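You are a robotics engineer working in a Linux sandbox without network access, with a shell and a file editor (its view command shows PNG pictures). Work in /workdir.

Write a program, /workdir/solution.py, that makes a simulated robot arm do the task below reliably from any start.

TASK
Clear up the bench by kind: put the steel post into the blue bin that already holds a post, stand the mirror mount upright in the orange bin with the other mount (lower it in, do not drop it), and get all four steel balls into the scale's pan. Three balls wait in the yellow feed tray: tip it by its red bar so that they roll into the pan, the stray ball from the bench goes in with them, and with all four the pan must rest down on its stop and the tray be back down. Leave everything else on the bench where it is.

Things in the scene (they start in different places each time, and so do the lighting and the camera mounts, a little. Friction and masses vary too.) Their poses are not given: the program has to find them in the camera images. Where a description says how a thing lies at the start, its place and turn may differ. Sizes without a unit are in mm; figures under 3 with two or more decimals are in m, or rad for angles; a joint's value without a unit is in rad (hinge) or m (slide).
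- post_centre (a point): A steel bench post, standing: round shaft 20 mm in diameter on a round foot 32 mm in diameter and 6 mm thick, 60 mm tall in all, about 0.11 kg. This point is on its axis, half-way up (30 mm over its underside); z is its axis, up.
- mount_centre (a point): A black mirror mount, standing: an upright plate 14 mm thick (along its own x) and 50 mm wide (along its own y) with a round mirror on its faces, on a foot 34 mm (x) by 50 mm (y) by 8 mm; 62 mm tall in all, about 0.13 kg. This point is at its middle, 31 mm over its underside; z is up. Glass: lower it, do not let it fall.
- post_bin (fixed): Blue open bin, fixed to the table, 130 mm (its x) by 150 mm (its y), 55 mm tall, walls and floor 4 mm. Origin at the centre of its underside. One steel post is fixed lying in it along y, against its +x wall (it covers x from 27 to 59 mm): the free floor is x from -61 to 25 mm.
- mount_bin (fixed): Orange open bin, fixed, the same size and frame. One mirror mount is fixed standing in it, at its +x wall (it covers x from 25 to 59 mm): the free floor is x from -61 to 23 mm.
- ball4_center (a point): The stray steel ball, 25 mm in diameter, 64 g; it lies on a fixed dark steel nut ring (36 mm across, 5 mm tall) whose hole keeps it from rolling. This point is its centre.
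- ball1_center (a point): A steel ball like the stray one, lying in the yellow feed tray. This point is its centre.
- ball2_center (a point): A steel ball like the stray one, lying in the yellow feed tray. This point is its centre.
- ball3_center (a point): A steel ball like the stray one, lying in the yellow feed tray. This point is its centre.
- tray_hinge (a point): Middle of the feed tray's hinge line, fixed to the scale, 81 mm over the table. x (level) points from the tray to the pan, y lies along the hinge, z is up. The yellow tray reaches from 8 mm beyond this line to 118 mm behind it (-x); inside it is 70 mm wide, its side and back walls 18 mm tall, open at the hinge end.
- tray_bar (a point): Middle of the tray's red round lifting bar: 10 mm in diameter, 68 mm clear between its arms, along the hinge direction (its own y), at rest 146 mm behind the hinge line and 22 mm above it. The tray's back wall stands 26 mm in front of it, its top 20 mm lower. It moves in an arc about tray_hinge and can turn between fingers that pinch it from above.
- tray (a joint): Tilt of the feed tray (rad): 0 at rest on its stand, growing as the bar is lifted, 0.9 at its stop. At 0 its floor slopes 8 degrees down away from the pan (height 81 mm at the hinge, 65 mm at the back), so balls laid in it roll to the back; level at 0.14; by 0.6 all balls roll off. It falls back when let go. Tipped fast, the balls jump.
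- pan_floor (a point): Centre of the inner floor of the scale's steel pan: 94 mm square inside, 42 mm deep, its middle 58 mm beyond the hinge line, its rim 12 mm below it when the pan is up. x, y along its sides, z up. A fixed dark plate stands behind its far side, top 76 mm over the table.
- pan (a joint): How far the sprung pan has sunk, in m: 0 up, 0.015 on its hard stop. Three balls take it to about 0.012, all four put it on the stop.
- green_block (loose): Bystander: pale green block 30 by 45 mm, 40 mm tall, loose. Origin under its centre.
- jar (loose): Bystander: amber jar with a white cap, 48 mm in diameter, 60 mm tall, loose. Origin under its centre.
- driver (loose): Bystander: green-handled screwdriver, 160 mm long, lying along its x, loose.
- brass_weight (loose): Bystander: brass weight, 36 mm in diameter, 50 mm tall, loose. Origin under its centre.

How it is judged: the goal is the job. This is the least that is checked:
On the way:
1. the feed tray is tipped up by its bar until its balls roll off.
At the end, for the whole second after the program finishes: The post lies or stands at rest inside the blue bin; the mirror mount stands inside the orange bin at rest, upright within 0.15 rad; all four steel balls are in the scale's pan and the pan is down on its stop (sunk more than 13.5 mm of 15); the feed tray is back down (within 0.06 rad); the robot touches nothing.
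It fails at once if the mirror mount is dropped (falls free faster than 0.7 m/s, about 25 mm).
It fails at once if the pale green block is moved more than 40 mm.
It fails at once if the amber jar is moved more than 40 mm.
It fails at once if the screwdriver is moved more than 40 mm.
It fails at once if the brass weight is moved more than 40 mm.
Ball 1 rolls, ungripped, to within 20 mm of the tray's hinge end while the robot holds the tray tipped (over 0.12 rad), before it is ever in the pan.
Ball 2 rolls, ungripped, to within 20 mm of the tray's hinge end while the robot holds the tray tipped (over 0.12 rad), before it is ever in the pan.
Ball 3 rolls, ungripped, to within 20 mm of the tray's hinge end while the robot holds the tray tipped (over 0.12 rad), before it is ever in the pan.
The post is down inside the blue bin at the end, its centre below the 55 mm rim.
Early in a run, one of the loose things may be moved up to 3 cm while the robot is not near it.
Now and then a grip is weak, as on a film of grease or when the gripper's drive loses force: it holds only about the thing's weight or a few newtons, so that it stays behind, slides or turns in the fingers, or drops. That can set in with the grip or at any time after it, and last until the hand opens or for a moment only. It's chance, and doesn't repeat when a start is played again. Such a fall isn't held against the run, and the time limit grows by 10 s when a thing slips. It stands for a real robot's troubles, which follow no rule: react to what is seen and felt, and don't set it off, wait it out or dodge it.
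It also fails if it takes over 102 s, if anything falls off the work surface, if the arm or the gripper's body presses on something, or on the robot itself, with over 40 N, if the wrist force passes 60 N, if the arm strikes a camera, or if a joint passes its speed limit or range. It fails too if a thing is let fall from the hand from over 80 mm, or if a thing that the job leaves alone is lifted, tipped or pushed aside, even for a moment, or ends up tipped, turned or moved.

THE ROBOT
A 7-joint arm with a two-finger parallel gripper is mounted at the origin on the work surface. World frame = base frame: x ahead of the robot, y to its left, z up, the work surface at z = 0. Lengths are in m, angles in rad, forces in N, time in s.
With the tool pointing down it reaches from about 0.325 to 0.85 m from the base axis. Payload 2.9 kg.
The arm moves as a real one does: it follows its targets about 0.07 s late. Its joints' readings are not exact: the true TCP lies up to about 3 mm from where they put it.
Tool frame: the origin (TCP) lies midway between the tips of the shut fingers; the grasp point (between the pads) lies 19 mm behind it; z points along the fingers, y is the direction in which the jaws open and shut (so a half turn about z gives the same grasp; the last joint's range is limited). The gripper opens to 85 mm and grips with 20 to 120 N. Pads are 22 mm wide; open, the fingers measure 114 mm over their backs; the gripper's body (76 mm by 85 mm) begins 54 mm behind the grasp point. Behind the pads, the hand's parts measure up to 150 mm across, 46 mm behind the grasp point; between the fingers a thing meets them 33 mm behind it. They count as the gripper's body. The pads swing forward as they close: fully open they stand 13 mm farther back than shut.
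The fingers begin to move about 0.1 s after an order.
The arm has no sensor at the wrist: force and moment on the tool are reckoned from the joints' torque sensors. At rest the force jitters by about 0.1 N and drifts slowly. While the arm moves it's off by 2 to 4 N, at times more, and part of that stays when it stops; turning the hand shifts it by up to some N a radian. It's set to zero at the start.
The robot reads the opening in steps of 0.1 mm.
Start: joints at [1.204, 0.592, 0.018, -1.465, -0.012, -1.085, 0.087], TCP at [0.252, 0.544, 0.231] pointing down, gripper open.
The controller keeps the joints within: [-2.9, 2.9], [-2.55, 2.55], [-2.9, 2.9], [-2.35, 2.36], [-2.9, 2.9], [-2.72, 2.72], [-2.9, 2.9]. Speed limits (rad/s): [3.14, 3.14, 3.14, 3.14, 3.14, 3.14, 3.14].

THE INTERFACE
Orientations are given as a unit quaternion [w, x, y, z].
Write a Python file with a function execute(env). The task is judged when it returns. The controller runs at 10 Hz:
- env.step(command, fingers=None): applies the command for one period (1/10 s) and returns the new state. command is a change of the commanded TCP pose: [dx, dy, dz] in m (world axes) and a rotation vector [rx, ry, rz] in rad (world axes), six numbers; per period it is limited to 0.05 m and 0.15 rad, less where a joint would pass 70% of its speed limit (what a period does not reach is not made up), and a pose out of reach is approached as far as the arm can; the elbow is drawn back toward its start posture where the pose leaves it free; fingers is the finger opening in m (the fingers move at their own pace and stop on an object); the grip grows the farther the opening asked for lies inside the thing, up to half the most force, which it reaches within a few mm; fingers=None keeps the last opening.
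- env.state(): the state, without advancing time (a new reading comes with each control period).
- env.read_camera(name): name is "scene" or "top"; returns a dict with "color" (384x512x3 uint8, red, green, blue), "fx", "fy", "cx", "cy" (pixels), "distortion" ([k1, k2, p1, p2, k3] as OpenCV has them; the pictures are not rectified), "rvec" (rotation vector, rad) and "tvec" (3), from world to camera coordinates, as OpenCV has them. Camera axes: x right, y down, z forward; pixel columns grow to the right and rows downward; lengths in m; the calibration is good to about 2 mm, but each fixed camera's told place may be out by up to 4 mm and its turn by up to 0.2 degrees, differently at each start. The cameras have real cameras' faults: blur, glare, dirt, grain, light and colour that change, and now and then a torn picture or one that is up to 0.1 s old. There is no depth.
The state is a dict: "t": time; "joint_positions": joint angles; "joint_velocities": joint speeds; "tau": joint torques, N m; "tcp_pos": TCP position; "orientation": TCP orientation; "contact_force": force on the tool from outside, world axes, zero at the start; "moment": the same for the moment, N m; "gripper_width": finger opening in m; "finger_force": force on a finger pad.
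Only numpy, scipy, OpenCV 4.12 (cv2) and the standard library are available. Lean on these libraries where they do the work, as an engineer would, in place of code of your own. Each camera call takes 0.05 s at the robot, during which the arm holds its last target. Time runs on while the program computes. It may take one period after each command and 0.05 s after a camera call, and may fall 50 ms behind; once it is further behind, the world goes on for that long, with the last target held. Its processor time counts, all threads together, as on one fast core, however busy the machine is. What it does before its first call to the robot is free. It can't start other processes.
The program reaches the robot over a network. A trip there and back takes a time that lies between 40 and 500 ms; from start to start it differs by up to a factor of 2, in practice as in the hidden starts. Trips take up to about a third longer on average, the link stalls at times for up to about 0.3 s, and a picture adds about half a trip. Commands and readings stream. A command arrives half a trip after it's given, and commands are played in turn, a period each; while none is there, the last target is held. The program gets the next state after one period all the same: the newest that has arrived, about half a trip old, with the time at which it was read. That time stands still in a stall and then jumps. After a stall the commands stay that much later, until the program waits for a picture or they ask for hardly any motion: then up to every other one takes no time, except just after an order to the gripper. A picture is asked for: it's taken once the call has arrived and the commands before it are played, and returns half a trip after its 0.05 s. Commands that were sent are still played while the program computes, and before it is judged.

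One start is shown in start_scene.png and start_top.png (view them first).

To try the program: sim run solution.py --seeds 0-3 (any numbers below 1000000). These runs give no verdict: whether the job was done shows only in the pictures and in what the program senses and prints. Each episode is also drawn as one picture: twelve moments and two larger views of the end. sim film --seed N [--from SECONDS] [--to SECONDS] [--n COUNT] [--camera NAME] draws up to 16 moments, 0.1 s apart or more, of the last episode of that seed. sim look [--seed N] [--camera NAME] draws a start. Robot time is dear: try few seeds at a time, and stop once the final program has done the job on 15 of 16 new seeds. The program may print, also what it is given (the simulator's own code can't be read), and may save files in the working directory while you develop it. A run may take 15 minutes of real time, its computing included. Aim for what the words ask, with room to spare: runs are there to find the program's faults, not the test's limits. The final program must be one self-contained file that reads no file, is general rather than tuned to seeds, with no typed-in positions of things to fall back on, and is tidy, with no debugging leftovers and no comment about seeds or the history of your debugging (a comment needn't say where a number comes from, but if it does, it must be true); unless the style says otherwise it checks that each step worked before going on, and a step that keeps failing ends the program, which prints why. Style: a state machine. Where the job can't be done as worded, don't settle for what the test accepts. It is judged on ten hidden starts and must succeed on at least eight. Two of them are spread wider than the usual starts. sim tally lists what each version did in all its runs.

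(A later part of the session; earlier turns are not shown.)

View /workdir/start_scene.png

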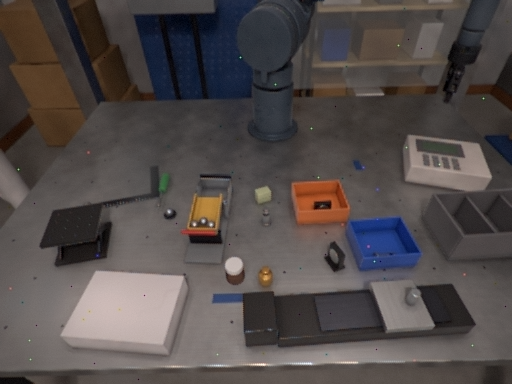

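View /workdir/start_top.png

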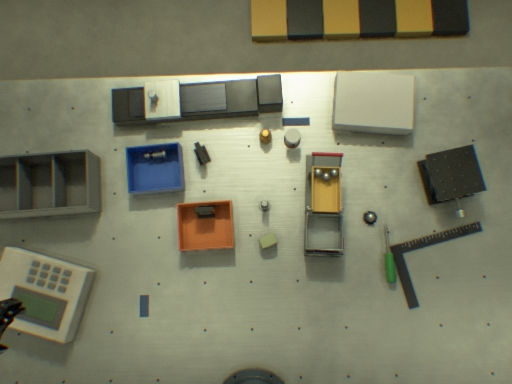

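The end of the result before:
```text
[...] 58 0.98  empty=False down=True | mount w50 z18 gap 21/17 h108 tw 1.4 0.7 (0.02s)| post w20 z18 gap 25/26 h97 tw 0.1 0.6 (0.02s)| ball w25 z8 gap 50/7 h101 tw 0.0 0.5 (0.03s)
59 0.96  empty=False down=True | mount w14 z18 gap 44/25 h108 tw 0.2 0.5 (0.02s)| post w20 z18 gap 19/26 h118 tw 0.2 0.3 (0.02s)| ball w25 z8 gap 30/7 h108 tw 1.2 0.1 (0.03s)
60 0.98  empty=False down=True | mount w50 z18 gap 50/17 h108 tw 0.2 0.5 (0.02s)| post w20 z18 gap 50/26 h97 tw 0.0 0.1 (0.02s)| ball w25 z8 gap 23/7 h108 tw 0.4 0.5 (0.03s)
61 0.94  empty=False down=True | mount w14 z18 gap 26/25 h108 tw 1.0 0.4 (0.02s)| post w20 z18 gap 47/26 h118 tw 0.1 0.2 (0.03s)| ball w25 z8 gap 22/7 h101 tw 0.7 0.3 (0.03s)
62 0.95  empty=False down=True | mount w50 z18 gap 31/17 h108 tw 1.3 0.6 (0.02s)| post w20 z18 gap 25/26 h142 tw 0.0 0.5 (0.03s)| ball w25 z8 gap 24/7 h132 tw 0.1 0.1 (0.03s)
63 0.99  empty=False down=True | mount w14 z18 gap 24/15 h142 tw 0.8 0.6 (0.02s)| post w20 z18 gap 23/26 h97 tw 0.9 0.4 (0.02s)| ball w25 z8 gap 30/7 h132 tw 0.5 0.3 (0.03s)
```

```bash
cd /workdir; cat > show.py <<'E'
import pickle,numpy as np,sys
np.set_printoptions(precision=1,suppress=True,linewidth=200)
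log,pics,marks=pickle.load(open(sys.argv[1],'rb')); want=sys.argv[2:]; M={}
for i,_,n,k in marks: M[i]=(n,k)
cur=None;w=85
for i,(P,f,s) in enumerate(log):
    if f is not None: w=f*1000
    if i in M: cur=M[i]; print('==',cur,'%.1f'%s['t'])
    if cur[0] in want or f'{cur[0]}:{cur[1]}' in want: print('%.2f'%s['t'],P[:3]*1000,(s['tcp_pos']-P[:3])*1000,s['contact_force'],'%.1f %.1f %.1f'%(w,s['gripper_width']*1000,s['finger_force']))
E
sim run devsol.py --seeds 0-1
```

```text
seed 0: ran (59.5 s, 4.17 s of it while the program computed)
  peaks (forces smoothed over 0.04 s; joint_speed as a share of its limit): {'wrist_N': 29.77, 'joint_speed': 0.38}
  printed:
     14.9 s  tipped the tray
     17.1 s  picking up the mount, standing at [ 0.487 -0.001  0.   ]
     30.6 s  picking up the post, standing at [ 0.44 -0.11  0.  ]
     43.7 s  picking up the ball, on its ring at [ 0.673 -0.016  0.   ]
     56.2 s  done
    /workdir/runs/r928417108.pkl
seed 1: stopped at 35.58 s: the force at the wrist passed 60 N (35.58 s, 3.01 s of it while the program computed)
  peaks (forces smoothed over 0.04 s; joint_speed as a share of its limit): {'wrist_N': 60.61, 'joint_speed': 0.42}
  printed:
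     14.7 s  tipped the tray
     16.8 s  picking up the mount, standing at [0.473 0.014 0.   ]
     22.8 s  CARRY: the hand ran into something
     25.2 s  picking up the mount, standing at [0.479 0.015 0.   ]
    /workdir/runs/r904128055.pkl
seed 0 drawn, picture: /workdir/pics/film_67_0.png
seed 1 drawn, picture: /workdir/pics/film_67_1.png
2 run
```

View /workdir/pics/film_67_0.png

View /workdir/pics/film_67_1.png

```bash
cd /workdir; python3 show.py runs/r904128055.pkl pick carry back_off set_down
```

```bash
cd /workdir; python3 show.py runs/r928417108.pkl pinch_bar tip_tray set_down | tail -n +28
```

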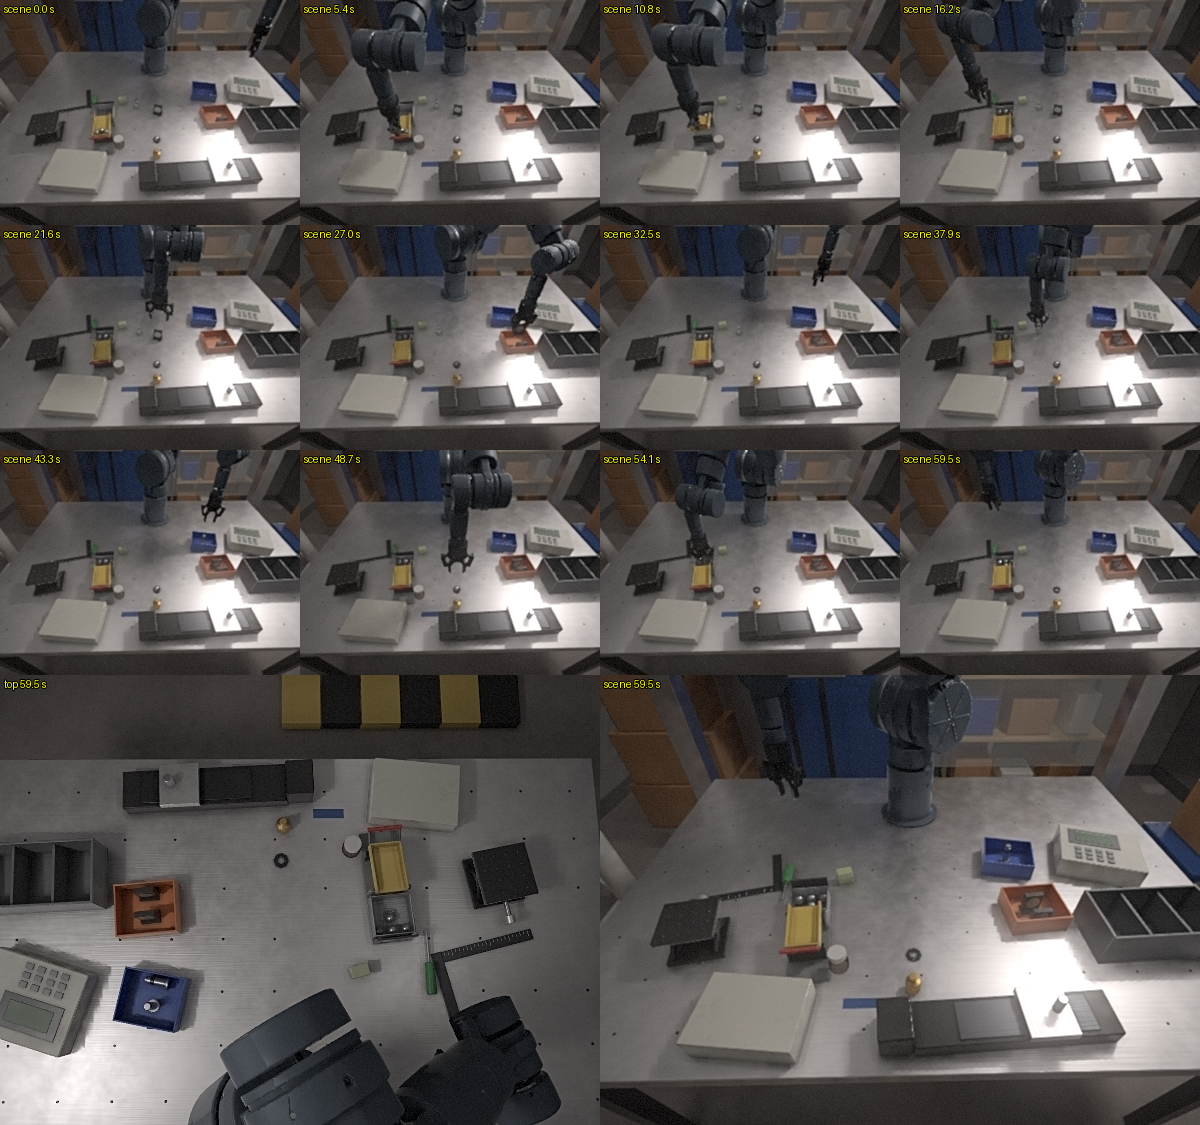

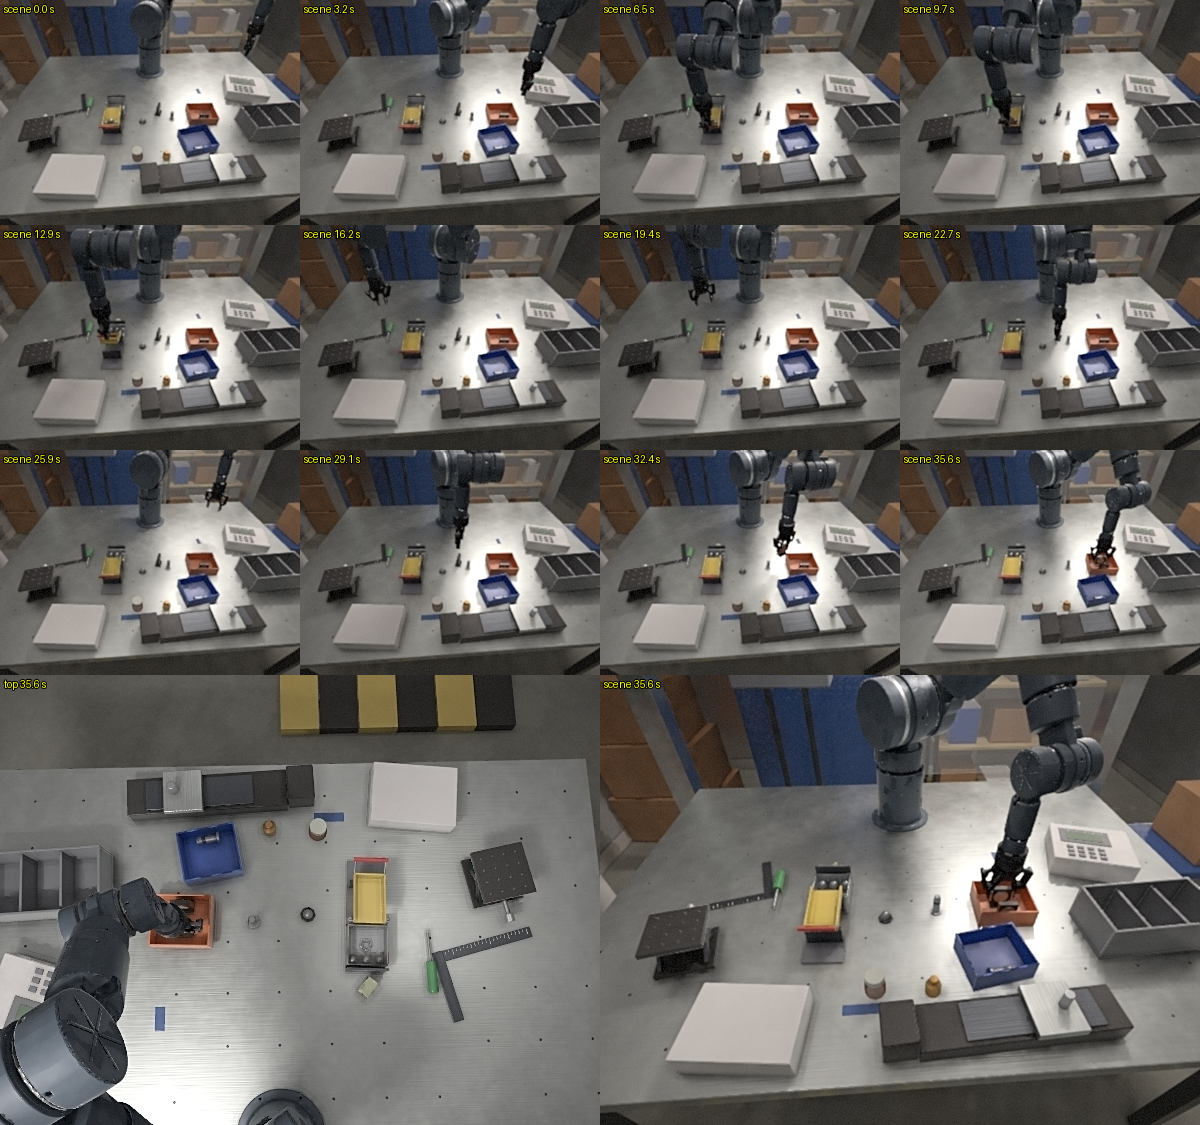

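```text
== ('pinch_bar', None) 1.9
== ('tip_tray', None) 8.6
== ('inspect', None) 14.8
== ('pick', 'mount') 18.6
18.60 [ 190.6 -385.8  169.8] [-4.5 -1.4  0.3] [-4.  -0.   0.5] 74.0 28.0 0.0
18.72 [ 203.4 -380.6  168.8] [-17.1  -6.8   1.9] [-3.4 -0.6  0.2] 74.0 28.0 0.0
18.82 [ 228.5 -368.9  166.8] [-40.1 -17.6   3.3] [-4.9  0.3 -0.3] 74.0 37.6 0.0
18.91 [ 262.  -350.1  164.2] [-64.5 -33.1   5.1] [-5.8 -2.  -0.5] 74.0 51.2 0.0
19.02 [ 296.7 -326.1  161.2] [-72.1 -45.    5.9] [-6.1 -1.1  0. ] 74.0 66.9 0.0
19.09 [ 329.3 -298.7  158.3] [-79.7 -59.3   6.8] [-3.1 -1.6 -0.4] 74.0 73.9 0.0
19.20 [ 359.3 -267.9  155.4] [-71.  -64.9   6.6] [-2.5 -1.5  0.4] 74.0 74.0 0.0
19.31 [ 386.4 -234.2  152.5] [-61.7 -69.1   6.4] [-1.6 -0.2  0.3] 74.0 74.0 0.0
19.41 [ 410.3 -197.8  149.6] [-55.3 -75.3   6.4] [-2.3 -0.2 -1. ] 74.0 74.0 0.0
19.51 [ 430.7 -158.9  146.7] [-51.  -84.2   6.7] [-2.  -1.3 -1.6] 74.0 74.0 0.0
19.61 [ 447.5 -117.8  143.8] [-42.3 -88.9   6.9] [-0.6  0.9 -0.3] 74.0 74.0 0.0
19.69 [460.3 -75.1 140.8] [ -38.9 -103.3    7.9] [-3.2 -2.9 -1. ] 74.0 74.0 0.0
19.82 [468.4 -34.6 138.2] [-23.8 -93.1   7.8] [ 0.7  0.7 -0.1] 74.0 74.0 0.0
19.91 [472.1  -4.7 136.2] [-15.7 -88.2   8.1] [ 0.3 -0.   0.7] 74.0 74.0 0.0
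20.01 [473.2  10.4 135.2] [ -5.8 -60.8   7.4] [ 1.  -0.2 -0.9] 74.0 74.0 0.0
20.12 [473.4  14.2 135. ] [ -0.  -26.7   6.4] [1.8 1.2 1. ] 74.0 74.0 0.0
20.21 [473.4  14.2 135. ] [ 1.8 -7.8  6. ] [ 0.2  0.3 -0.5] 74.0 74.0 0.0
20.32 [473.4  14.2 135. ] [ 1.2 -0.4  4.9] [ 1.7  0.7 -1.2] 74.0 74.0 0.0
20.42 [473.4  14.2 135. ] [-0.4  1.   1.9] [ 2.4  1.5 -0.6] 74.0 74.0 0.0
20.50 [473.4  14.2 135. ] [-1.9 -0.3  0.1] [1.6 0.6 0.5] 74.0 74.0 0.0
20.61 [473.4  14.2 135. ] [-3.6 -1.5 -1. ] [ 2.4 -0.2  1.3] 74.0 74.0 0.0
20.72 [473.4  14.2 135. ] [-2.8 -0.9 -0.9] [0.4 0.1 2.6] 74.0 74.0 0.0
20.81 [473.4  14.2 131.2] [-1.2 -0.4  3.5] [ 0.5 -0.6  1. ] 74.0 74.0 0.0
20.91 [473.4  14.2 120. ] [-0.6 -0.1 14.9] [-0.2  0.2 -1.1] 74.0 74.0 0.0
21.01 [473.4  14.2 105. ] [-0.3  0.4 28.9] [0.9 1.  0.6] 74.0 74.0 0.0
21.12 [473.4  14.2  90. ] [ 4.7  1.4 36.4] [-0.4  0.8  1.7] 74.0 74.0 0.0
21.22 [473.4  14.2  75. ] [ 9.1  2.  37.6] [1.6 0.6 2.6] 74.0 74.0 0.0
21.32 [473.4  14.2  60. ] [ 7.8  2.  35.7] [0.3 0.7 2.8] 74.0 74.0 0.0
21.42 [473.4  14.2  45. ] [ 7.4  2.  35.1] [1.3 2.3 1.6] 74.0 74.0 0.0
21.48 [473.4  14.2  33.8] [ 7.5  2.  37.6] [-0.2  1.3  2.1] 74.0 74.0 0.0
21.61 [473.4  14.2  27. ] [ 7.7  2.  24.3] [0.2 1.5 1.3] 74.0 74.0 0.0
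21.72 [473.4  14.2  21. ] [ 6.   1.7 15.6] [1.8 2.4 0. ] 74.0 74.0 0.0
21.80 [473.4  14.2  18. ] [ 3.6  1.5 11. ] [1.3 1.9 0.8] 74.0 74.0 0.0
21.92 [473.4  14.2  18. ] [3.5 1.7 5.2] [-0.8  0.8  1.5] 74.0 74.0 0.0
22.02 [473.4  14.2  18. ] [3.1 1.9 1.6] [0.7 0.7 0.1] 48.0 74.0 0.0
22.11 [473.4  14.2  18. ] [2.4 1.8 0.5] [1.6 1.7 0.8] 48.0 74.0 0.0
22.18 [473.4  14.2  18. ] [2.6 0.5 1.1] [1.5 2.3 0.8] 48.0 73.4 0.0
22.32 [473.4  14.2  18. ] [2.  0.1 1.2] [1.7 1.3 0.8] 48.0 55.0 0.0
22.42 [473.4  14.2  18. ] [2.  0.5 1.5] [ 1.8  4.1 25.1] 48.0 49.3 64.4
== ('carry', 'mount') 22.5
22.52 [473.4  14.2  21.5] [ 1.9  0.6 -1.9] [2.9 0.6 2.8] 48.0 49.3 62.3
22.62 [473.4  14.2  32. ] [  1.8   0.6 -12.5] [ 2.9  3.  14.1] 48.0 49.3 63.2
22.72 [473.4  14.2  46. ] [  1.8   0.6 -26.4] [5.3 3.4 5.4] 48.0 49.3 62.7
22.82 [473.4  14.2  60. ] [ -5.5  -0.3 -38.1] [ 0.5 -0.6 -4.7] 48.0 49.3 62.2
== ('back_off', 'mount') 22.9
22.92 [473.4  14.2  60. ] [ -5.1  -0.3 -23.5] [ 0.5  3.3 -3. ] 69.3 49.3 62.1
23.02 [473.4  14.2  60. ] [ 0.1  0.4 -5.1] [ 1.3  3.7 -1.5] 69.3 49.3 62.1
23.12 [473.4  14.2  60. ] [3.5 0.8 3.7] [1.7 0.1 0.7] 69.3 53.9 0.0
== ('inspect', 'mount') 23.2
== ('pick', 'mount') 27.1
27.12 [190.4 385.9 169.8] [-1.3  1.6  1.1] [ 2.6  6.3 -0.6] 74.0 69.3 0.0
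27.23 [202.7 381.2 168.8] [-13.5   6.3   2.1] [ 2.7  6.3 -0.7] 74.0 69.3 0.0
27.32 [226.8 370.6 166.8] [-38.3  16.6   3.5] [2.  6.5 0.3] 74.0 71.7 0.0
27.43 [259.  353.5 164.2] [-64.   31.3   5.4] [0.8 7.1 1.6] 74.0 74.0 0.0
27.53 [292.7 331.7 161.2] [-75.   45.1   7. ] [0.3 6.5 0. ] 74.0 74.0 0.0
27.62 [324.6 306.6 158.3] [-82.2  58.1   7.7] [-0.2  5.9 -0. ] 74.0 74.0 0.0
27.73 [354.3 278.5 155.4] [-72.1  62.2   6.7] [1.  6.7 0.7] 74.0 74.0 0.0
27.83 [381.6 247.5 152.5] [-66.4  68.8   6.2] [ 2.1  5.3 -0.4] 74.0 74.0 0.0
27.93 [406.1 213.8 149.6] [-60.4  75.4   6. ] [ 1.4  6.3 -0.4] 74.0 74.0 0.0
28.03 [427.6 177.7 146.7] [-53.6  81.7   6. ] [ 2.5  5.6 -0.4] 74.0 74.0 0.0
28.13 [445.9 139.5 143.8] [-46.2  87.4   5.9] [ 1.2  5.2 -0.2] 74.0 74.0 0.0
28.23 [460.8  99.4 140.8] [-38.1  92.4   5.8] [2.3 3.7 0.1] 74.0 74.0 0.0
28.33 [471.2  61.2 138.2] [-29.7  92.8   5.4] [1.  3.2 0.5] 74.0 74.0 0.0
28.43 [476.8  32.8 136.2] [-19.1  81.8   4.4] [ 0.1  2.8 -0.5] 74.0 74.0 0.0
28.52 [478.9  18.4 135.2] [-10.3  60.1   2.6] [-0.3  3.4 -1.1] 74.0 74.0 0.0
28.63 [479.4  14.8 135. ] [-3.3 28.   0.1] [ 0.1  2.2 -1.3] 74.0 74.0 0.0
28.73 [479.4  14.8 135. ] [-0.6  8.9 -1.4] [ 1.5  1.8 -0.7] 74.0 74.0 0.0
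28.82 [479.4  14.8 135. ] [ 0.2  2.7 -1.4] [ 0.4  2.4 -0.8] 74.0 74.0 0.0
28.93 [479.4  14.8 135. ] [ 0.3  1.4 -1.5] [ 1.1  4.3 -2.4] 74.0 74.0 0.0
29.03 [479.4  14.8 135. ] [ 0.6  0.9 -1.4] [ 2.   4.2 -0.1] 74.0 74.0 0.0
29.13 [479.4  14.8 131.2] [0.9 1.7 1.7] [ 2.4  4.7 -1.4] 74.0 74.0 0.0
29.23 [479.4  14.8 120. ] [ 2.3  1.6 14.3] [ 1.2  2.  -1. ] 74.0 74.0 0.0
29.32 [479.4  14.8 105. ] [ 3.   1.7 29.8] [-0.7  1.8  0.3] 74.0 74.0 0.0
29.42 [479.4  14.8  90. ] [ 4.2  2.  41.5] [1.1 0.4 0.9] 74.0 74.0 0.0
29.53 [479.4  14.8  75. ] [ 5.6  1.  41.5] [2.  1.  0.8] 74.0 74.0 0.0
29.62 [479.4  14.8  60. ] [ 4.7  0.1 41.3] [ 0.5 -0.8  1.8] 74.0 74.0 0.0
29.73 [479.4  14.8  45. ] [ 4.5  0.2 39.1] [ 0.3  0.2 -0.2] 74.0 74.0 0.0
29.83 [479.4  14.8  33.8] [ 4.8  0.3 35.3] [1.9 1.6 1.2] 74.0 74.0 0.0
29.93 [479.4  14.8  27. ] [ 5.1  0.4 27. ] [0.5 1.6 1.9] 74.0 74.0 0.0
30.03 [479.4  14.8  21. ] [ 4.3  0.6 19.3] [1.  0.8 1.1] 74.0 74.0 0.0
30.13 [479.4  14.8  18. ] [ 2.6  0.6 12.3] [ 1.6  2.3 -0. ] 74.0 74.0 0.0
30.23 [479.4  14.8  18. ] [2.8 0.7 6.3] [ 2.5  3.4 -0.2] 74.0 74.0 0.0
30.33 [479.4  14.8  18. ] [2.4 0.8 2. ] [-0.2  2.   0.8] 48.0 74.0 0.0
30.43 [479.4  14.8  18. ] [1.9 0.8 0.9] [2.8 3.3 0.9] 48.0 74.0 0.0
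30.53 [479.4  14.8  18. ] [1.9 0.9 0.9] [2.2 3.9 0.9] 48.0 69.4 0.0
30.62 [479.4  14.8  18. ] [1.5 1.1 0.8] [2.2 2.6 0.3] 48.0 57.4 0.0
30.73 [479.4  14.8  18. ] [2.2 1.1 1. ] [-0.4  4.1 12.8] 48.0 49.3 63.5
== ('carry', 'mount') 30.8
30.82 [479.4  14.8  21.5] [ 2.2  1.1 -2.5] [ 0.2  3.7 14.9] 48.0 49.3 63.2
30.93 [479.4  14.8  32. ] [  2.2   1.1 -13. ] [ 0.   3.3 15.3] 48.0 49.3 63.5
31.02 [479.4  14.8  46. ] [  2.3   1.1 -27. ] [-0.3  2.6 14.5] 48.0 49.3 63.5
31.13 [479.4  14.8  60. ] [  1.6   2.1 -37.6] [ 0.5  1.6 -4.4] 48.0 49.3 62.2
31.23 [479.4  14.8  74. ] [ -1.3   1.7 -39. ] [ 1.1  1.2 -3.5] 48.0 49.3 62.2
31.33 [479.4  14.8  88. ] [ -1.6  -0.4 -33.1] [ 2.   1.  -1.9] 48.0 49.3 62.1
31.43 [479.9  16.2  98.5] [ -2.8  -1.6 -27.9] [ 0.2  1.8 -2.1] 48.0 49.3 62.1
31.52 [481.9  21.9 102. ] [ -4.4  -6.9 -19.6] [-0.4  2.5 -4.3] 48.0 49.3 62.1
31.59 [485.7  33.3 102. ] [ -7.8 -18.2  -9.7] [-1.   0.6 -1.8] 48.0 49.3 62.1
31.73 [490.5  49.3 102. ] [ -7.9 -30.3   2. ] [-0.3  0.4 -1. ] 48.0 49.3 62.1
31.83 [495.1  67.2 102. ] [ -7.7 -39.    6.1] [ 1.8 -0.5 -1. ] 48.0 49.3 62.1
31.93 [499.   85.5 102. ] [ -6.2 -41.7   7.4] [-0.2  1.   0.6] 48.0 49.3 62.1
32.03 [502.3 104.1 102. ] [ -4.9 -42.3   7. ] [ 0.  -2.5 -1.7] 48.0 49.3 62.1
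32.12 [504.8 123.  102. ] [ -4.  -44.1   6.3] [-1.4 -0.5 -2.3] 48.0 49.3 62.1
32.23 [506.7 142.2 102. ] [ -2.5 -44.8   6.1] [-1.  -1.8 -1.3] 48.0 49.3 62.1
32.33 [507.8 161.8 102. ] [ -0.9 -45.4   6.1] [-2.2 -1.5 -3.3] 48.0 49.3 62.1
32.42 [508.1 181.5 102. ] [  0.8 -45.9   6. ] [-1.4  0.   0.1] 48.0 49.3 62.1
32.52 [507.7 201.5 102. ] [  2.4 -48.1   6. ] [-1.9 -1.4 -0.2] 48.0 49.3 62.1
32.63 [506.7 220.  102. ] [  4.1 -43.6   5.9] [-1.4 -1.8 -2.8] 48.0 49.3 62.1
32.72 [505.5 233.5 102. ] [  5.1 -40.5   5.8] [-3.4 -1.   0.8] 48.0 49.3 62.1
32.83 [504.7 240.3 102. ] [  4.7 -24.6   5.6] [-2.7 -2.3  0.1] 48.0 49.3 62.1
32.92 [504.6 242.  102. ] [  3.5 -11.7   5.1] [-5.4  1.1 -1.6] 48.0 49.3 62.1
33.03 [504.6 242.  102. ] [ 2.3 -1.9  4.8] [-4.6 -0.6 -2.3] 48.0 49.3 62.1
33.12 [504.6 242.  102. ] [ 2.6 -1.3  5.4] [-4.9 -0.8 -3. ] 48.0 49.3 62.1
33.21 [504.6 242.  102. ] [ 1.9 -0.1  4. ] [-4.4 -1.6 -1.2] 48.0 49.3 62.1
33.31 [504.6 242.  102. ] [0.5 4.3 1.6] [-3.6  0.1 -0.7] 48.0 49.3 62.1
33.43 [504.6 242.  102. ] [ 0.   2.4 -0.5] [-5.1  1.9 -2. ] 48.0 49.3 62.1
33.51 [504.6 242.  102. ] [ 0.1  1.2 -0.6] [-5.3  2.2 -1.6] 48.0 49.3 62.1
33.62 [504.6 242.  102. ] [1.3 0.9 0.6] [-5.9  1.  -1.7] 48.0 49.3 62.1
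33.73 [504.6 242.  102. ] [1.8 0.9 1.2] [-4.9  0.7 -2.3] 48.0 49.3 62.1
== ('set_down', 'mount') 33.8
33.83 [504.6 242.   99. ] [1.8 0.9 4.2] [-4.9  1.3 -2.6] 48.0 49.3 62.1
33.93 [504.6 242.   90. ] [ 1.8  0.8 13.1] [-4.9  0.8 -2.1] 48.0 49.3 62.1
34.02 [504.6 242.   78. ] [ 1.7  0.9 23.5] [-2.7  0.5 -1.1] 48.0 49.3 62.1
34.11 [504.6 242.   66. ] [ 0.7  0.5 30.6] [-4.7  0.9 -0.4] 48.0 49.3 62.1
34.22 [504.6 242.   54. ] [ 3.8  2.4 36.1] [-3.6  1.1  2.4] 48.0 49.3 62.1
34.33 [504.6 242.   45. ] [ 2.2  1.7 28.8] [-4.8  0.3  0.1] 48.0 49.3 62.1
34.43 [504.6 242.   42. ] [ 0.3  0.4 15. ] [-3.6 -0.7  0.3] 48.0 49.3 62.1
34.53 [504.6 242.   41.1] [-0.6 -0.4  4.2] [-4.9  1.8 -0.6] 49.1 49.3 62.1
34.63 [504.6 242.   38.5] [-1.1 -0.8  1.6] [-3.9  1.2  0.1] 49.1 49.3 62.1
34.73 [504.6 242.   35. ] [-0.  -0.6  4.7] [-4.5  0.6 -1.2] 49.1 49.3 59.5
34.81 [504.6 242.   31.5] [-0.3 -0.6  6.7] [-3.7  0.3 -1. ] 49.1 49.3 59.5
34.92 [504.6 242.   28. ] [0.5 0.2 8.6] [-3.7  0.4 -0.6] 49.1 49.3 59.5
35.03 [504.6 242.   24.5] [1.5 0.8 9.8] [-4.4  1.2  0.7] 49.1 49.3 59.5
35.13 [504.6 242.   21.9] [1.  0.6 8.2] [-5.   2.7  1.2] 49.1 49.3 59.5
35.23 [504.6 242.   21. ] [0.4 0.2 4.5] [-4.4  0.8 -0.2] 49.1 49.3 59.5
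35.33 [504.6 242.   21. ] [0.5 0.1 2.3] [-9.3  1.8 21.1] 49.1 49.3 60.4
35.42 [504.6 242.   21. ] [0.5 0.1 2.2] [-16.2   1.9  43. ] 49.1 49.3 62.3
```

```text
5.06 [ 729.3 -265.1  135.3] [ 17.  126.9  16.3] [-2.4  0.8 -0.9] 30.0 30.0 0.0
5.17 [ 728.5 -269.1  135. ] [14.  75.8 12. ] [-5.2  1.2 -0.4] 30.0 30.0 0.0
5.23 [ 728.5 -269.1  135. ] [10.8 50.5  9.7] [-3.2  0.6 -2. ] 30.0 30.0 0.0
5.38 [ 728.5 -269.1  135. ] [2.7 7.4 5.4] [-4.2  0.7  0.2] 30.0 30.0 0.0
5.48 [ 728.5 -269.1  135. ] [1.3 0.  4.7] [-4.6  0.1 -1.3] 30.0 30.0 0.0
5.57 [ 728.5 -269.1  135. ] [2.7 2.6 4.6] [-4.6  0.5 -1. ] 30.0 30.0 0.0
5.68 [ 728.5 -269.1  135. ] [2.4 1.6 4.1] [-4.9 -1.6 -1.1] 30.0 30.0 0.0
5.78 [ 728.5 -269.1  132.8] [2.6 2.1 5.7] [-4.9  0.6 -1.2] 30.0 30.0 0.0
5.87 [ 728.5 -269.1  126.2] [ 2.6  2.4 11.5] [-3.5  1.6 -0.4] 30.0 30.0 0.0
5.97 [ 728.5 -269.1  117.4] [ 2.4  1.6 20. ] [-4.2 -0.6 -0. ] 30.0 30.0 0.0
6.08 [ 728.5 -269.1  108.6] [ 2.3  2.1 28. ] [-3.8  2.1 -1.2] 30.0 30.0 0.0
6.14 [ 728.5 -269.1   99.8] [ 0.8  0.7 34.5] [-3.7  0.5  1. ] 30.0 30.0 0.0
6.28 [ 728.5 -269.1   93.2] [ 0.7  0.2 28.1] [-4.1  0.7 -0.1] 30.0 30.0 0.0
6.38 [ 728.5 -269.1   91. ] [-0.2  1.  20.1] [-2.7  0.5  0.6] 30.0 30.0 0.0
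6.47 [ 728.5 -269.1   91. ] [-0.4  1.  10.6] [-4.5  1.1  1.1] 24.0 30.0 0.0
6.58 [ 728.5 -269.1   91. ] [-0.6  0.9  1.9] [-4.7  1.7  0.3] 24.0 30.0 0.0
6.68 [ 728.5 -269.1   91. ] [-0.9  1.  -2.7] [-4.7  2.  -0.5] 24.0 30.0 0.0
6.74 [ 728.5 -269.1   91. ] [-0.8  0.8 -3. ] [-4.8  2.1 -0.5] 24.0 30.0 0.0
6.83 [ 728.5 -269.1   91. ] [-0.5  0.3 -2.3] [-5.5  1.6 -0.7] 23.0 24.2 0.0
6.98 [ 728.5 -269.1   91. ] [-0.8  0.1 -2.5] [-6.   2.  -0.3] 22.0 24.0 0.0
7.08 [ 728.5 -269.1   91. ] [-0.8  0.4 -2.5] [-5.4  1.4 -0.8] 21.0 24.0 0.0
7.17 [ 728.5 -269.1   91. ] [-1.   0.9 -2.7] [-5.3  1.8  0.4] 20.0 23.5 0.0
7.25 [ 728.5 -269.1   91. ] [-0.9  1.  -2.5] [-4.5  1.7 -0.9] 19.0 23.0 0.0
7.36 [ 728.5 -269.1   91. ] [-1.1  1.2 -2.7] [-4.5  0.5 -1.1] 18.0 22.0 0.0
7.43 [ 728.5 -269.1   91. ] [-1.1  1.3 -2.6] [-4.  -0.3 -1.2] 17.0 21.0 0.0
7.57 [ 728.5 -269.1   91. ] [-1.2  1.4 -2.7] [-3.4  0.8 -0.8] 16.0 19.6 0.0
7.68 [ 728.5 -269.1   91. ] [-1.3  1.4 -2.6] [-3.   1.1 -1.1] 15.0 18.2 0.0
7.78 [ 728.5 -269.1   91. ] [-1.4  1.5 -2.6] [-2.5  1.6 -1.4] 14.0 17.3 0.0
7.88 [ 728.5 -269.1   91. ] [-1.4  1.6 -2.6] [-2.4  1.3 -1.2] 13.0 16.4 0.0
7.97 [ 728.5 -269.1   91. ] [-0.6  1.2 -1.9] [-4.   0.  -1.4] 12.0 15.3 0.0
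8.07 [ 728.5 -269.1   91. ] [-0.   0.9 -1.3] [-3.2  1.3 -0.8] 11.0 14.3 0.0
8.18 [ 728.5 -269.1   91. ] [ 0.   0.9 -1.3] [-3.5  1.  -0.8] 10.0 13.2 0.0
8.28 [ 728.5 -269.1   91. ] [ 0.3  0.9 -1.1] [-3.3  1.  -0.4] 9.1 12.2 0.4
8.37 [ 728.5 -269.1   91. ] [ 0.5  1.  -1. ] [-3.4 -0.  -0.7] 9.1 11.6 1.8
8.46 [ 728.5 -269.1   91. ] [ 0.8  1.1 -0.9] [-3.4  0.3 -1.3] 9.1 11.0 1.2
8.57 [ 728.5 -269.1   91. ] [ 1.3  1.1 -0.6] [-0.5  0.4 -1.9] 9.1 9.5 9.0
== ('tip_tray', None) 8.7
8.68 [ 728.4 -269.1   91.3] [ 1.4  1.1 -0.9] [-0.1  0.4 -2.3] 9.1 9.4 12.2
8.77 [ 728.3 -269.1   92.5] [ 1.6  1.1 -2.5] [1.8 0.9 3.2] 9.1 9.4 12.7
8.84 [ 727.9 -269.2   94.9] [ 2.   1.1 -4.9] [1.1 1.5 3.2] 9.1 9.4 12.6
8.97 [ 727.2 -269.2   98.2] [ 2.6  1.2 -8.2] [1.4 0.7 4.7] 9.1 9.4 12.7
9.06 [ 726.5 -269.3  101.7] [  3.3   1.3 -11.7] [1.1 0.6 4.1] 9.1 9.4 12.7
9.17 [ 725.6 -269.4  105.2] [  4.2   1.4 -15.2] [1.8 0.2 4. ] 9.1 9.4 12.7
9.28 [ 724.7 -269.5  108.8] [  5.1   1.5 -18.7] [ 2.2 -0.3  4.6] 9.1 9.4 12.7
9.38 [ 723.7 -269.6  112.2] [  6.1   1.6 -22.2] [ 3.8 -1.2  2.2] 9.1 9.4 12.6
9.45 [ 722.6 -269.7  115.7] [  7.1   1.8 -24.8] [ 2.1 -1.9 -2.7] 9.1 9.4 12.2
9.58 [ 721.4 -269.8  119.1] [  7.5   1.8 -22.8] [-1.3 -0.7 -2.8] 9.1 9.4 12.1
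9.66 [ 720.1 -270.   122.5] [  8.1   1.8 -23. ] [-0.7 -2.8 -3.9] 9.1 9.4 12.1
9.77 [ 718.8 -270.1  125.9] [  7.7   1.8 -18.9] [-4.5 -0.7 -3.6] 9.1 9.4 12.0
9.88 [ 717.3 -270.3  129.2] [  7.1   1.7 -15.2] [-2.6 -2.7 -3.5] 9.1 9.4 12.0
9.97 [ 715.8 -270.4  132.5] [  6.9   1.7 -13.3] [-3.2 -5.9 -3.3] 9.1 9.4 12.0
10.08 [ 714.2 -270.6  135.8] [  7.    1.8 -12.2] [-1.3 -3.9 -3.9] 9.1 9.4 11.9
10.18 [ 712.6 -270.8  139. ] [  7.4   1.8 -12.3] [-0.2 -7.4 -4.9] 9.1 9.4 11.9
10.27 [ 710.8 -270.9  142.2] [  7.9   1.9 -12.4] [-1.  -9.2 -4.5] 9.1 9.4 11.9
10.38 [ 709.  -271.1  145.3] [  8.1   2.  -11.9] [-2.2 -7.6 -3.4] 9.1 9.4 11.9
10.47 [ 707.1 -271.3  148.4] [  8.4   2.2 -11.7] [-1.3 -6.7 -4.7] 9.1 9.4 11.9
10.57 [ 705.1 -271.5  151.5] [  8.8   2.2 -11.7] [-1.5 -7.3 -2.8] 9.1 9.4 11.9
10.63 [ 703.  -271.7  154.5] [  9.7   2.4 -12.6] [-1.1 -8.  -2.7] 9.1 9.4 11.9
10.71 [ 700.9 -272.   157.4] [ 10.5   2.5 -13.1] [-2.  -6.9 -1.5] 9.1 9.4 11.9
10.88 [ 698.7 -272.2  160.3] [  9.3   2.7 -10.6] [-2.4 -5.1 -1.7] 9.1 9.4 11.9
10.96 [ 696.4 -272.4  163.1] [ 10.2   2.8 -11.1] [-1.1 -5.3 -4.4] 9.1 9.4 11.9
11.07 [ 694.1 -272.7  165.9] [ 10.3   2.8 -10.6] [-2.3 -6.1 -3.2] 9.1 9.4 11.9
11.17 [ 691.7 -272.9  168.6] [ 10.7   2.8 -10.3] [-2.5 -6.7 -4.4] 9.1 9.4 11.9
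11.27 [ 689.4 -273.2  171. ] [10.8  2.8 -9.8] [-3.6 -6.2 -2.9] 9.1 9.4 11.9
11.38 [ 687.7 -273.3  172.8] [ 9.8  2.7 -8.2] [-2.2 -4.9 -1.5] 9.1 9.4 11.9
11.48 [ 686.9 -273.4  173.6] [ 8.3  2.6 -6.1] [-1.  -6.3 -3.1] 9.1 9.4 11.9
11.58 [ 686.7 -273.4  173.8] [ 6.2  2.3 -3.5] [ 0.4 -5.2 -1.9] 9.1 9.4 11.9
11.66 [ 686.7 -273.4  173.8] [ 4.5  2.1 -1.7] [-1.  -5.6 -1.2] 9.1 9.4 11.8
11.78 [ 686.7 -273.4  173.8] [2.7 1.9 0.3] [ 0.5 -6.2 -1.9] 9.1 9.4 11.8
11.88 [ 686.7 -273.4  173.8] [2.3 1.9 0.8] [ 0.9 -6.2 -2.2] 9.1 9.4 11.8
11.96 [ 686.7 -273.4  173.8] [2.3 1.9 0.8] [ 2.  -6.2 -1.7] 9.1 9.4 11.9
12.04 [ 686.7 -273.4  173.8] [2.3 1.9 0.8] [ 1.7 -6.4 -1.9] 9.1 9.4 11.9
12.18 [ 686.7 -273.4  173.8] [2.3 1.9 0.8] [ 1.9 -6.1 -2. ] 9.1 9.4 11.9
12.25 [ 686.9 -273.4  173.6] [2.  1.9 1. ] [ 1.9 -5.9 -1.7] 9.1 9.4 11.9
12.33 [ 687.9 -273.3  172.6] [1.  1.8 2. ] [ 1.8 -5.6 -1.5] 9.1 9.4 11.9
12.47 [ 690.  -273.1  170.4] [-1.1  1.5  4.3] [ 1.8 -5.6 -1.4] 9.1 9.4 11.9
12.54 [ 693.2 -272.8  166.9] [-4.4  1.2  7.8] [ 2.  -5.5 -1.5] 9.1 9.4 11.9
12.66 [ 697.  -272.4  162.4] [-8.1  0.8 12.3] [ 2.2 -5.3 -1.2] 9.1 9.4 11.9
12.77 [ 700.8 -272.   157.5] [-11.9   0.4  17.1] [ 2.1 -5.4 -1.3] 9.1 9.4 11.9
12.88 [ 704.4 -271.6  152.5] [-15.1   0.   21.9] [-4.1 -3.5 -3.7] 9.1 9.4 11.7
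12.97 [ 707.8 -271.3  147.3] [-14.8   0.   23.1] [-3.   0.1  0.5] 9.1 9.4 12.0
13.04 [ 710.9 -270.9  142. ] [-14.2  -0.   23.8] [-1.  4.  3.] 9.1 9.4 12.3
13.18 [ 713.8 -270.6  136.6] [-9.5  0.5 18.7] [6.5 6.  8.8] 9.1 9.4 13.1
13.28 [ 716.5 -270.4  131. ] [-8.9  0.6 19.1] [6.9 5.4 7.6] 9.1 9.4 13.2
13.38 [ 719.  -270.1  125.4] [-8.5  0.7 19.9] [7.1 7.1 7.1] 9.1 9.4 13.2
13.44 [ 721.2 -269.9  119.6] [-9.1  0.6 22.7] [6.5 8.6 7.3] 9.1 9.4 13.3
13.57 [ 723.2 -269.7  113.8] [-7.6  0.8 21.7] [12.5  4.2  8.4] 9.1 9.4 13.6
13.67 [ 725.  -269.5  107.8] [-7.2  0.9 22.8] [13.2  6.1  8.2] 9.1 9.4 13.7
13.77 [ 726.4 -269.3  102.2] [-6.1  1.  22.5] [14.1  5.6  5.4] 9.1 9.4 13.7
13.86 [ 727.4 -269.2   97.5] [-5.1  1.2 21.8] [13.   6.1  8.6] 9.1 9.4 13.7
13.97 [ 727.9 -269.2   94.5] [-3.5  1.3 18.2] [11.9  6.1  6.5] 9.1 9.4 13.7
14.08 [ 728.2 -269.1   93.1] [-1.8  1.5 12.6] [14.2  5.2  5.3] 9.1 9.4 13.8
14.18 [ 728.2 -269.1   92.8] [-0.7  1.7  7.9] [15.4  4.5  5.4] 9.1 9.4 13.8
14.26 [ 728.2 -269.1   92.8] [0.  1.8 4.2] [15.1  5.2  4.1] 9.1 9.4 13.9
14.34 [ 728.2 -269.1   92.8] [0.5 1.8 1.9] [15.9  3.6  2.9] 9.1 9.4 13.9
14.47 [ 728.2 -269.1   92.8] [0.7 1.8 0.6] [16.3  3.1  3.4] 28.0 9.4 13.9
14.58 [ 728.2 -269.1   92.8] [0.7 1.8 0.7] [15.3  3.3  3. ] 28.0 9.4 13.8
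14.66 [ 728.2 -269.1   92.8] [0.7 1.8 0.6] [15.5  3.1  2.9] 28.0 9.4 13.9
14.78 [ 728.2 -269.1   92.8] [-0.3  1.7  0.6] [8.8 3.3 2.5] 28.0 11.8 6.6
14.88 [ 728.2 -269.1   92.8] [-4.1 -0.8 -1.2] [-2.3 -0.4 -1.2] 28.0 26.3 0.0
== ('inspect', None) 14.9
== ('pick', 'mount') 19.4
== ('carry', 'mount') 23.9
== ('set_down', 'mount') 26.5
26.47 [525.8 313.3  94.2] [-1.5  0.1  4.8] [ 3.5 -6.1 -1.8] 48.0 49.6 30.7
26.58 [525.8 313.3  86. ] [-1.6  0.7 12.9] [ 2.8 -6.2 -1.9] 48.0 49.6 30.7
26.68 [525.8 313.3  75. ] [-1.8  1.1 23.8] [ 2.8 -6.1 -2.6] 48.0 49.6 30.7
26.78 [525.8 313.3  64. ] [-1.9  1.6 34.8] [ 4.  -6.8 -2.3] 48.0 49.6 30.7
26.88 [525.8 313.3  53. ] [-2.   2.  45.5] [ 2.9 -7.3 -1.7] 48.0 49.6 30.6
26.92 [525.8 313.3  44.8] [-1.8  2.  53.2] [ 3.9 -6.  -1.3] 48.0 49.6 30.6
26.92 [525.8 313.3  42. ] [-1.8  2.  56. ] [ 3.9 -6.  -1.3] 48.0 49.6 30.6
27.15 [525.8 313.3  41.1] [ 1.1  2.6 37.2] [ 5.5 -4.3 -0.1] 49.1 49.6 30.6
27.25 [525.8 313.3  38.5] [ 2.4  3.3 28.3] [ 5.5 -2.9 -1.2] 49.1 49.6 30.6
27.33 [525.8 313.3  35. ] [ 1.   2.3 21.6] [ 4.  -3.2 -1.4] 49.1 49.6 30.6
27.48 [525.8 313.3  31.5] [-0.6  1.1 10.8] [ 3.9 -3.4 -1. ] 49.1 49.6 30.6
27.55 [525.8 313.3  28. ] [-1.   0.8 11.8] [ 3.4 -2.9 -0.9] 49.1 49.6 30.6
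27.68 [525.8 313.3  24.5] [ 0.3  1.4 15.5] [ 3.1 -3.4 -2. ] 49.1 49.6 30.6
27.77 [525.8 313.3  21.9] [ 0.8  1.9 17.3] [ 2.4 -4.8 -1.4] 49.1 49.6 30.6
27.87 [525.8 313.3  21. ] [ 0.9  2.  15.2] [ 4.1 -2.7 -0.7] 49.1 49.6 30.6
27.98 [525.8 313.3  21. ] [-0.1  1.4  9.7] [ 2.9 -4.6 -0.7] 49.1 49.6 30.6
28.04 [525.8 313.3  21. ] [-0.3  1.3  7.2] [ 4.7 -3.4  0.5] 49.1 49.6 30.6
28.14 [525.8 313.3  21. ] [-0.3  1.2  3.5] [ 4.3 -2.4 -1. ] 74.0 49.6 30.6
28.28 [525.8 313.3  21. ] [-0.3  1.2 -0.3] [ 3.5 -3.5  2.4] 74.0 49.8 23.7
28.38 [525.8 313.3  21. ] [-0.1  1.2 -0.9] [ 4.8 -3.5  3. ] 74.0 49.8 23.7
28.42 [525.8 313.3  21. ] [-0.1  1.2 -0.9] [ 4.7 -3.5  1.7] 74.0 49.8 23.7
28.42 [525.8 313.3  21. ] [-0.1  1.2 -0.9] [ 4.7 -3.5  1.7] 74.0 49.8 23.7
28.68 [525.8 313.3  21. ] [-0.4  1.1 -1.1] [ 5.9 -2.8  0.2] 74.0 72.2 0.0
== ('inspect', 'mount') 28.8
== ('pick', 'post') 33.0
== ('carry', 'post') 37.3
== ('set_down', 'post') 40.1
40.12 [304.  299.9  94.2] [-1.   0.1  4. ] [ 4.5 -6.1 -4. ] 18.0 18.9 42.5
40.17 [304.  299.9  86. ] [-1.1  0.1 12.3] [ 5.3 -5.3 -3. ] 18.0 18.9 42.5
40.32 [304.  299.9  75. ] [-1.2 -0.1 23.6] [ 4.5 -5.7 -3.3] 18.0 18.9 42.5
40.36 [304.  299.9  64. ] [-0.9 -0.4 34.7] [ 5.3 -5.  -2.6] 18.0 18.9 42.5
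40.44 [304.  299.9  53. ] [-0.1 -0.7 45.6] [ 3.6 -4.1 -0.4] 18.0 18.9 42.5
40.59 [304.  299.9  44.8] [ 1.6  2.6 50.9] [ 5.4 -5.2 -0.1] 18.0 18.9 42.5
40.70 [304.  299.9  42. ] [ 2.5  2.6 42.8] [ 3.7 -5.6 -0.1] 18.0 18.9 42.5
40.77 [304.  299.9  41.1] [ 1.6  1.1 33. ] [ 5.3 -6.1 -2.4] 19.1 18.9 42.5
40.91 [304.  299.9  38.5] [-0.2 -0.4 17.8] [ 3.5 -7.2 -1.1] 19.1 18.9 42.5
41.00 [304.  299.9  35. ] [-0.6 -0.9 12.1] [ 4.4 -6.3 -0.9] 19.1 18.9 42.5
41.11 [304.  299.9  31.5] [-1.1 -1.2 10.4] [ 5.2 -5.4 -2. ] 19.1 18.9 42.5
41.22 [304.  299.9  28. ] [-0.4 -0.4 13.8] [ 6.3 -6.1 -2.4] 19.1 19.3 28.2
41.32 [304.  299.9  24.5] [ 0.2  0.7 16.6] [ 6.  -7.3 -1. ] 19.1 19.3 27.9
41.42 [304.  299.9  21.9] [ 0.2  1.2 16.1] [ 5.5 -4.2 -0.5] 19.1 19.3 27.9
41.52 [304.  299.9  21. ] [-0.4  0.6 12.6] [ 3.1 -4.4 -2.8] 19.1 19.3 27.9
41.59 [304.  299.9  21. ] [-0.6  0.1  9.5] [ 5.4 -5.9 -1.6] 19.1 19.3 27.9
41.68 [304.  299.9  21. ] [-0.6  0.   6.1] [ 3.3 -5.  -0.9] 19.1 19.3 27.9
41.78 [304.  299.9  21. ] [-0.6 -0.1  2.9] [ 5.  -6.2 -1.1] 44.0 19.3 27.9
41.91 [304.  299.9  21. ] [-0.6 -0.1  1.8] [ 0.1 -6.7 30.3] 44.0 19.3 30.7
42.02 [304.  299.9  21. ] [-0.6 -0.1  1.8] [-0.2 -6.9 29.1] 44.0 19.3 30.7
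42.09 [304.  299.9  21. ] [-0.4  0.2  1.5] [ 7.8 -5.6  0.5] 44.0 21.7 0.0
42.17 [304.  299.9  21. ] [-0.5  0.5  0.7] [ 5.  -6.6 -1. ] 44.0 32.5 0.0
== ('inspect', 'post') 42.3
== ('pick', 'ball') 45.8
== ('carry', 'ball') 50.2
== ('set_down', 'ball') 53.0
52.96 [ 521.6 -290.5  129.1] [-0.8 -3.6  2.9] [ 5.4 -2.8 -0.8] 23.0 23.3 17.7
53.06 [ 521.6 -290.5  120.4] [-1.3 -4.2 11.6] [ 4.7 -2.6 -0.6] 23.0 23.3 17.7
53.17 [ 521.6 -290.5  108.9] [-1.6 -4.7 23.3] [ 5.  -1.9  0.1] 23.0 23.3 17.7
53.22 [ 521.6 -290.5   97.3] [-1.6 -4.7 34.9] [ 5.3 -3.   0.3] 23.0 23.3 17.7
53.37 [ 521.6 -290.5   85.7] [ 0.2 -1.6 44. ] [ 2.2 -2.4 -1. ] 23.0 23.3 17.7
53.46 [ 521.6 -290.5   74.1] [ 1.4 -1.5 48.6] [ 4.2 -1.8  0.8] 23.0 23.3 17.7
53.55 [ 521.6 -290.5   62.6] [ 0.1 -1.  46.7] [ 4.7 -4.7 -0.1] 23.0 23.3 17.7
53.66 [ 521.6 -290.5   53.9] [-1.6 -0.  39.2] [ 3.5 -4.5 -2.4] 23.0 23.3 17.7
53.77 [ 521.6 -290.5   51. ] [-1.7 -0.1 28.9] [ 1.8 -3.6  1.2] 23.0 23.3 17.7
53.85 [ 521.6 -290.5   51. ] [-1.4 -0.3 19.8] [ 5.1 -3.7  0.3] 23.0 23.3 17.7
53.97 [ 521.6 -290.5   51. ] [-1.4 -0.2  7. ] [ 4.9 -4.2 -1.1] 23.0 23.3 17.7
54.03 [ 521.6 -290.5   51. ] [-1.8  0.1  1. ] [ 3.4 -3.2  1.2] 49.0 23.3 17.7
54.09 [ 521.6 -290.5   51. ] [-2.3  0.4 -2.4] [ 6.  -3.8 -0.2] 49.0 23.3 17.7
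54.24 [ 521.6 -290.5   51. ] [-1.9 -0.1 -2.5] [ 4.3 -3.9  1.3] 49.0 23.3 17.7
54.33 [ 521.6 -290.5   51. ] [-2.4  0.2 -2.9] [ 2.8 -2.5 -0.5] 49.0 23.3 17.7
54.43 [ 521.6 -290.5   51. ] [-2.2  0.1 -2.6] [ 5.1 -1.5  1.7] 49.0 30.5 0.0
== ('inspect', 'ball') 54.6
```

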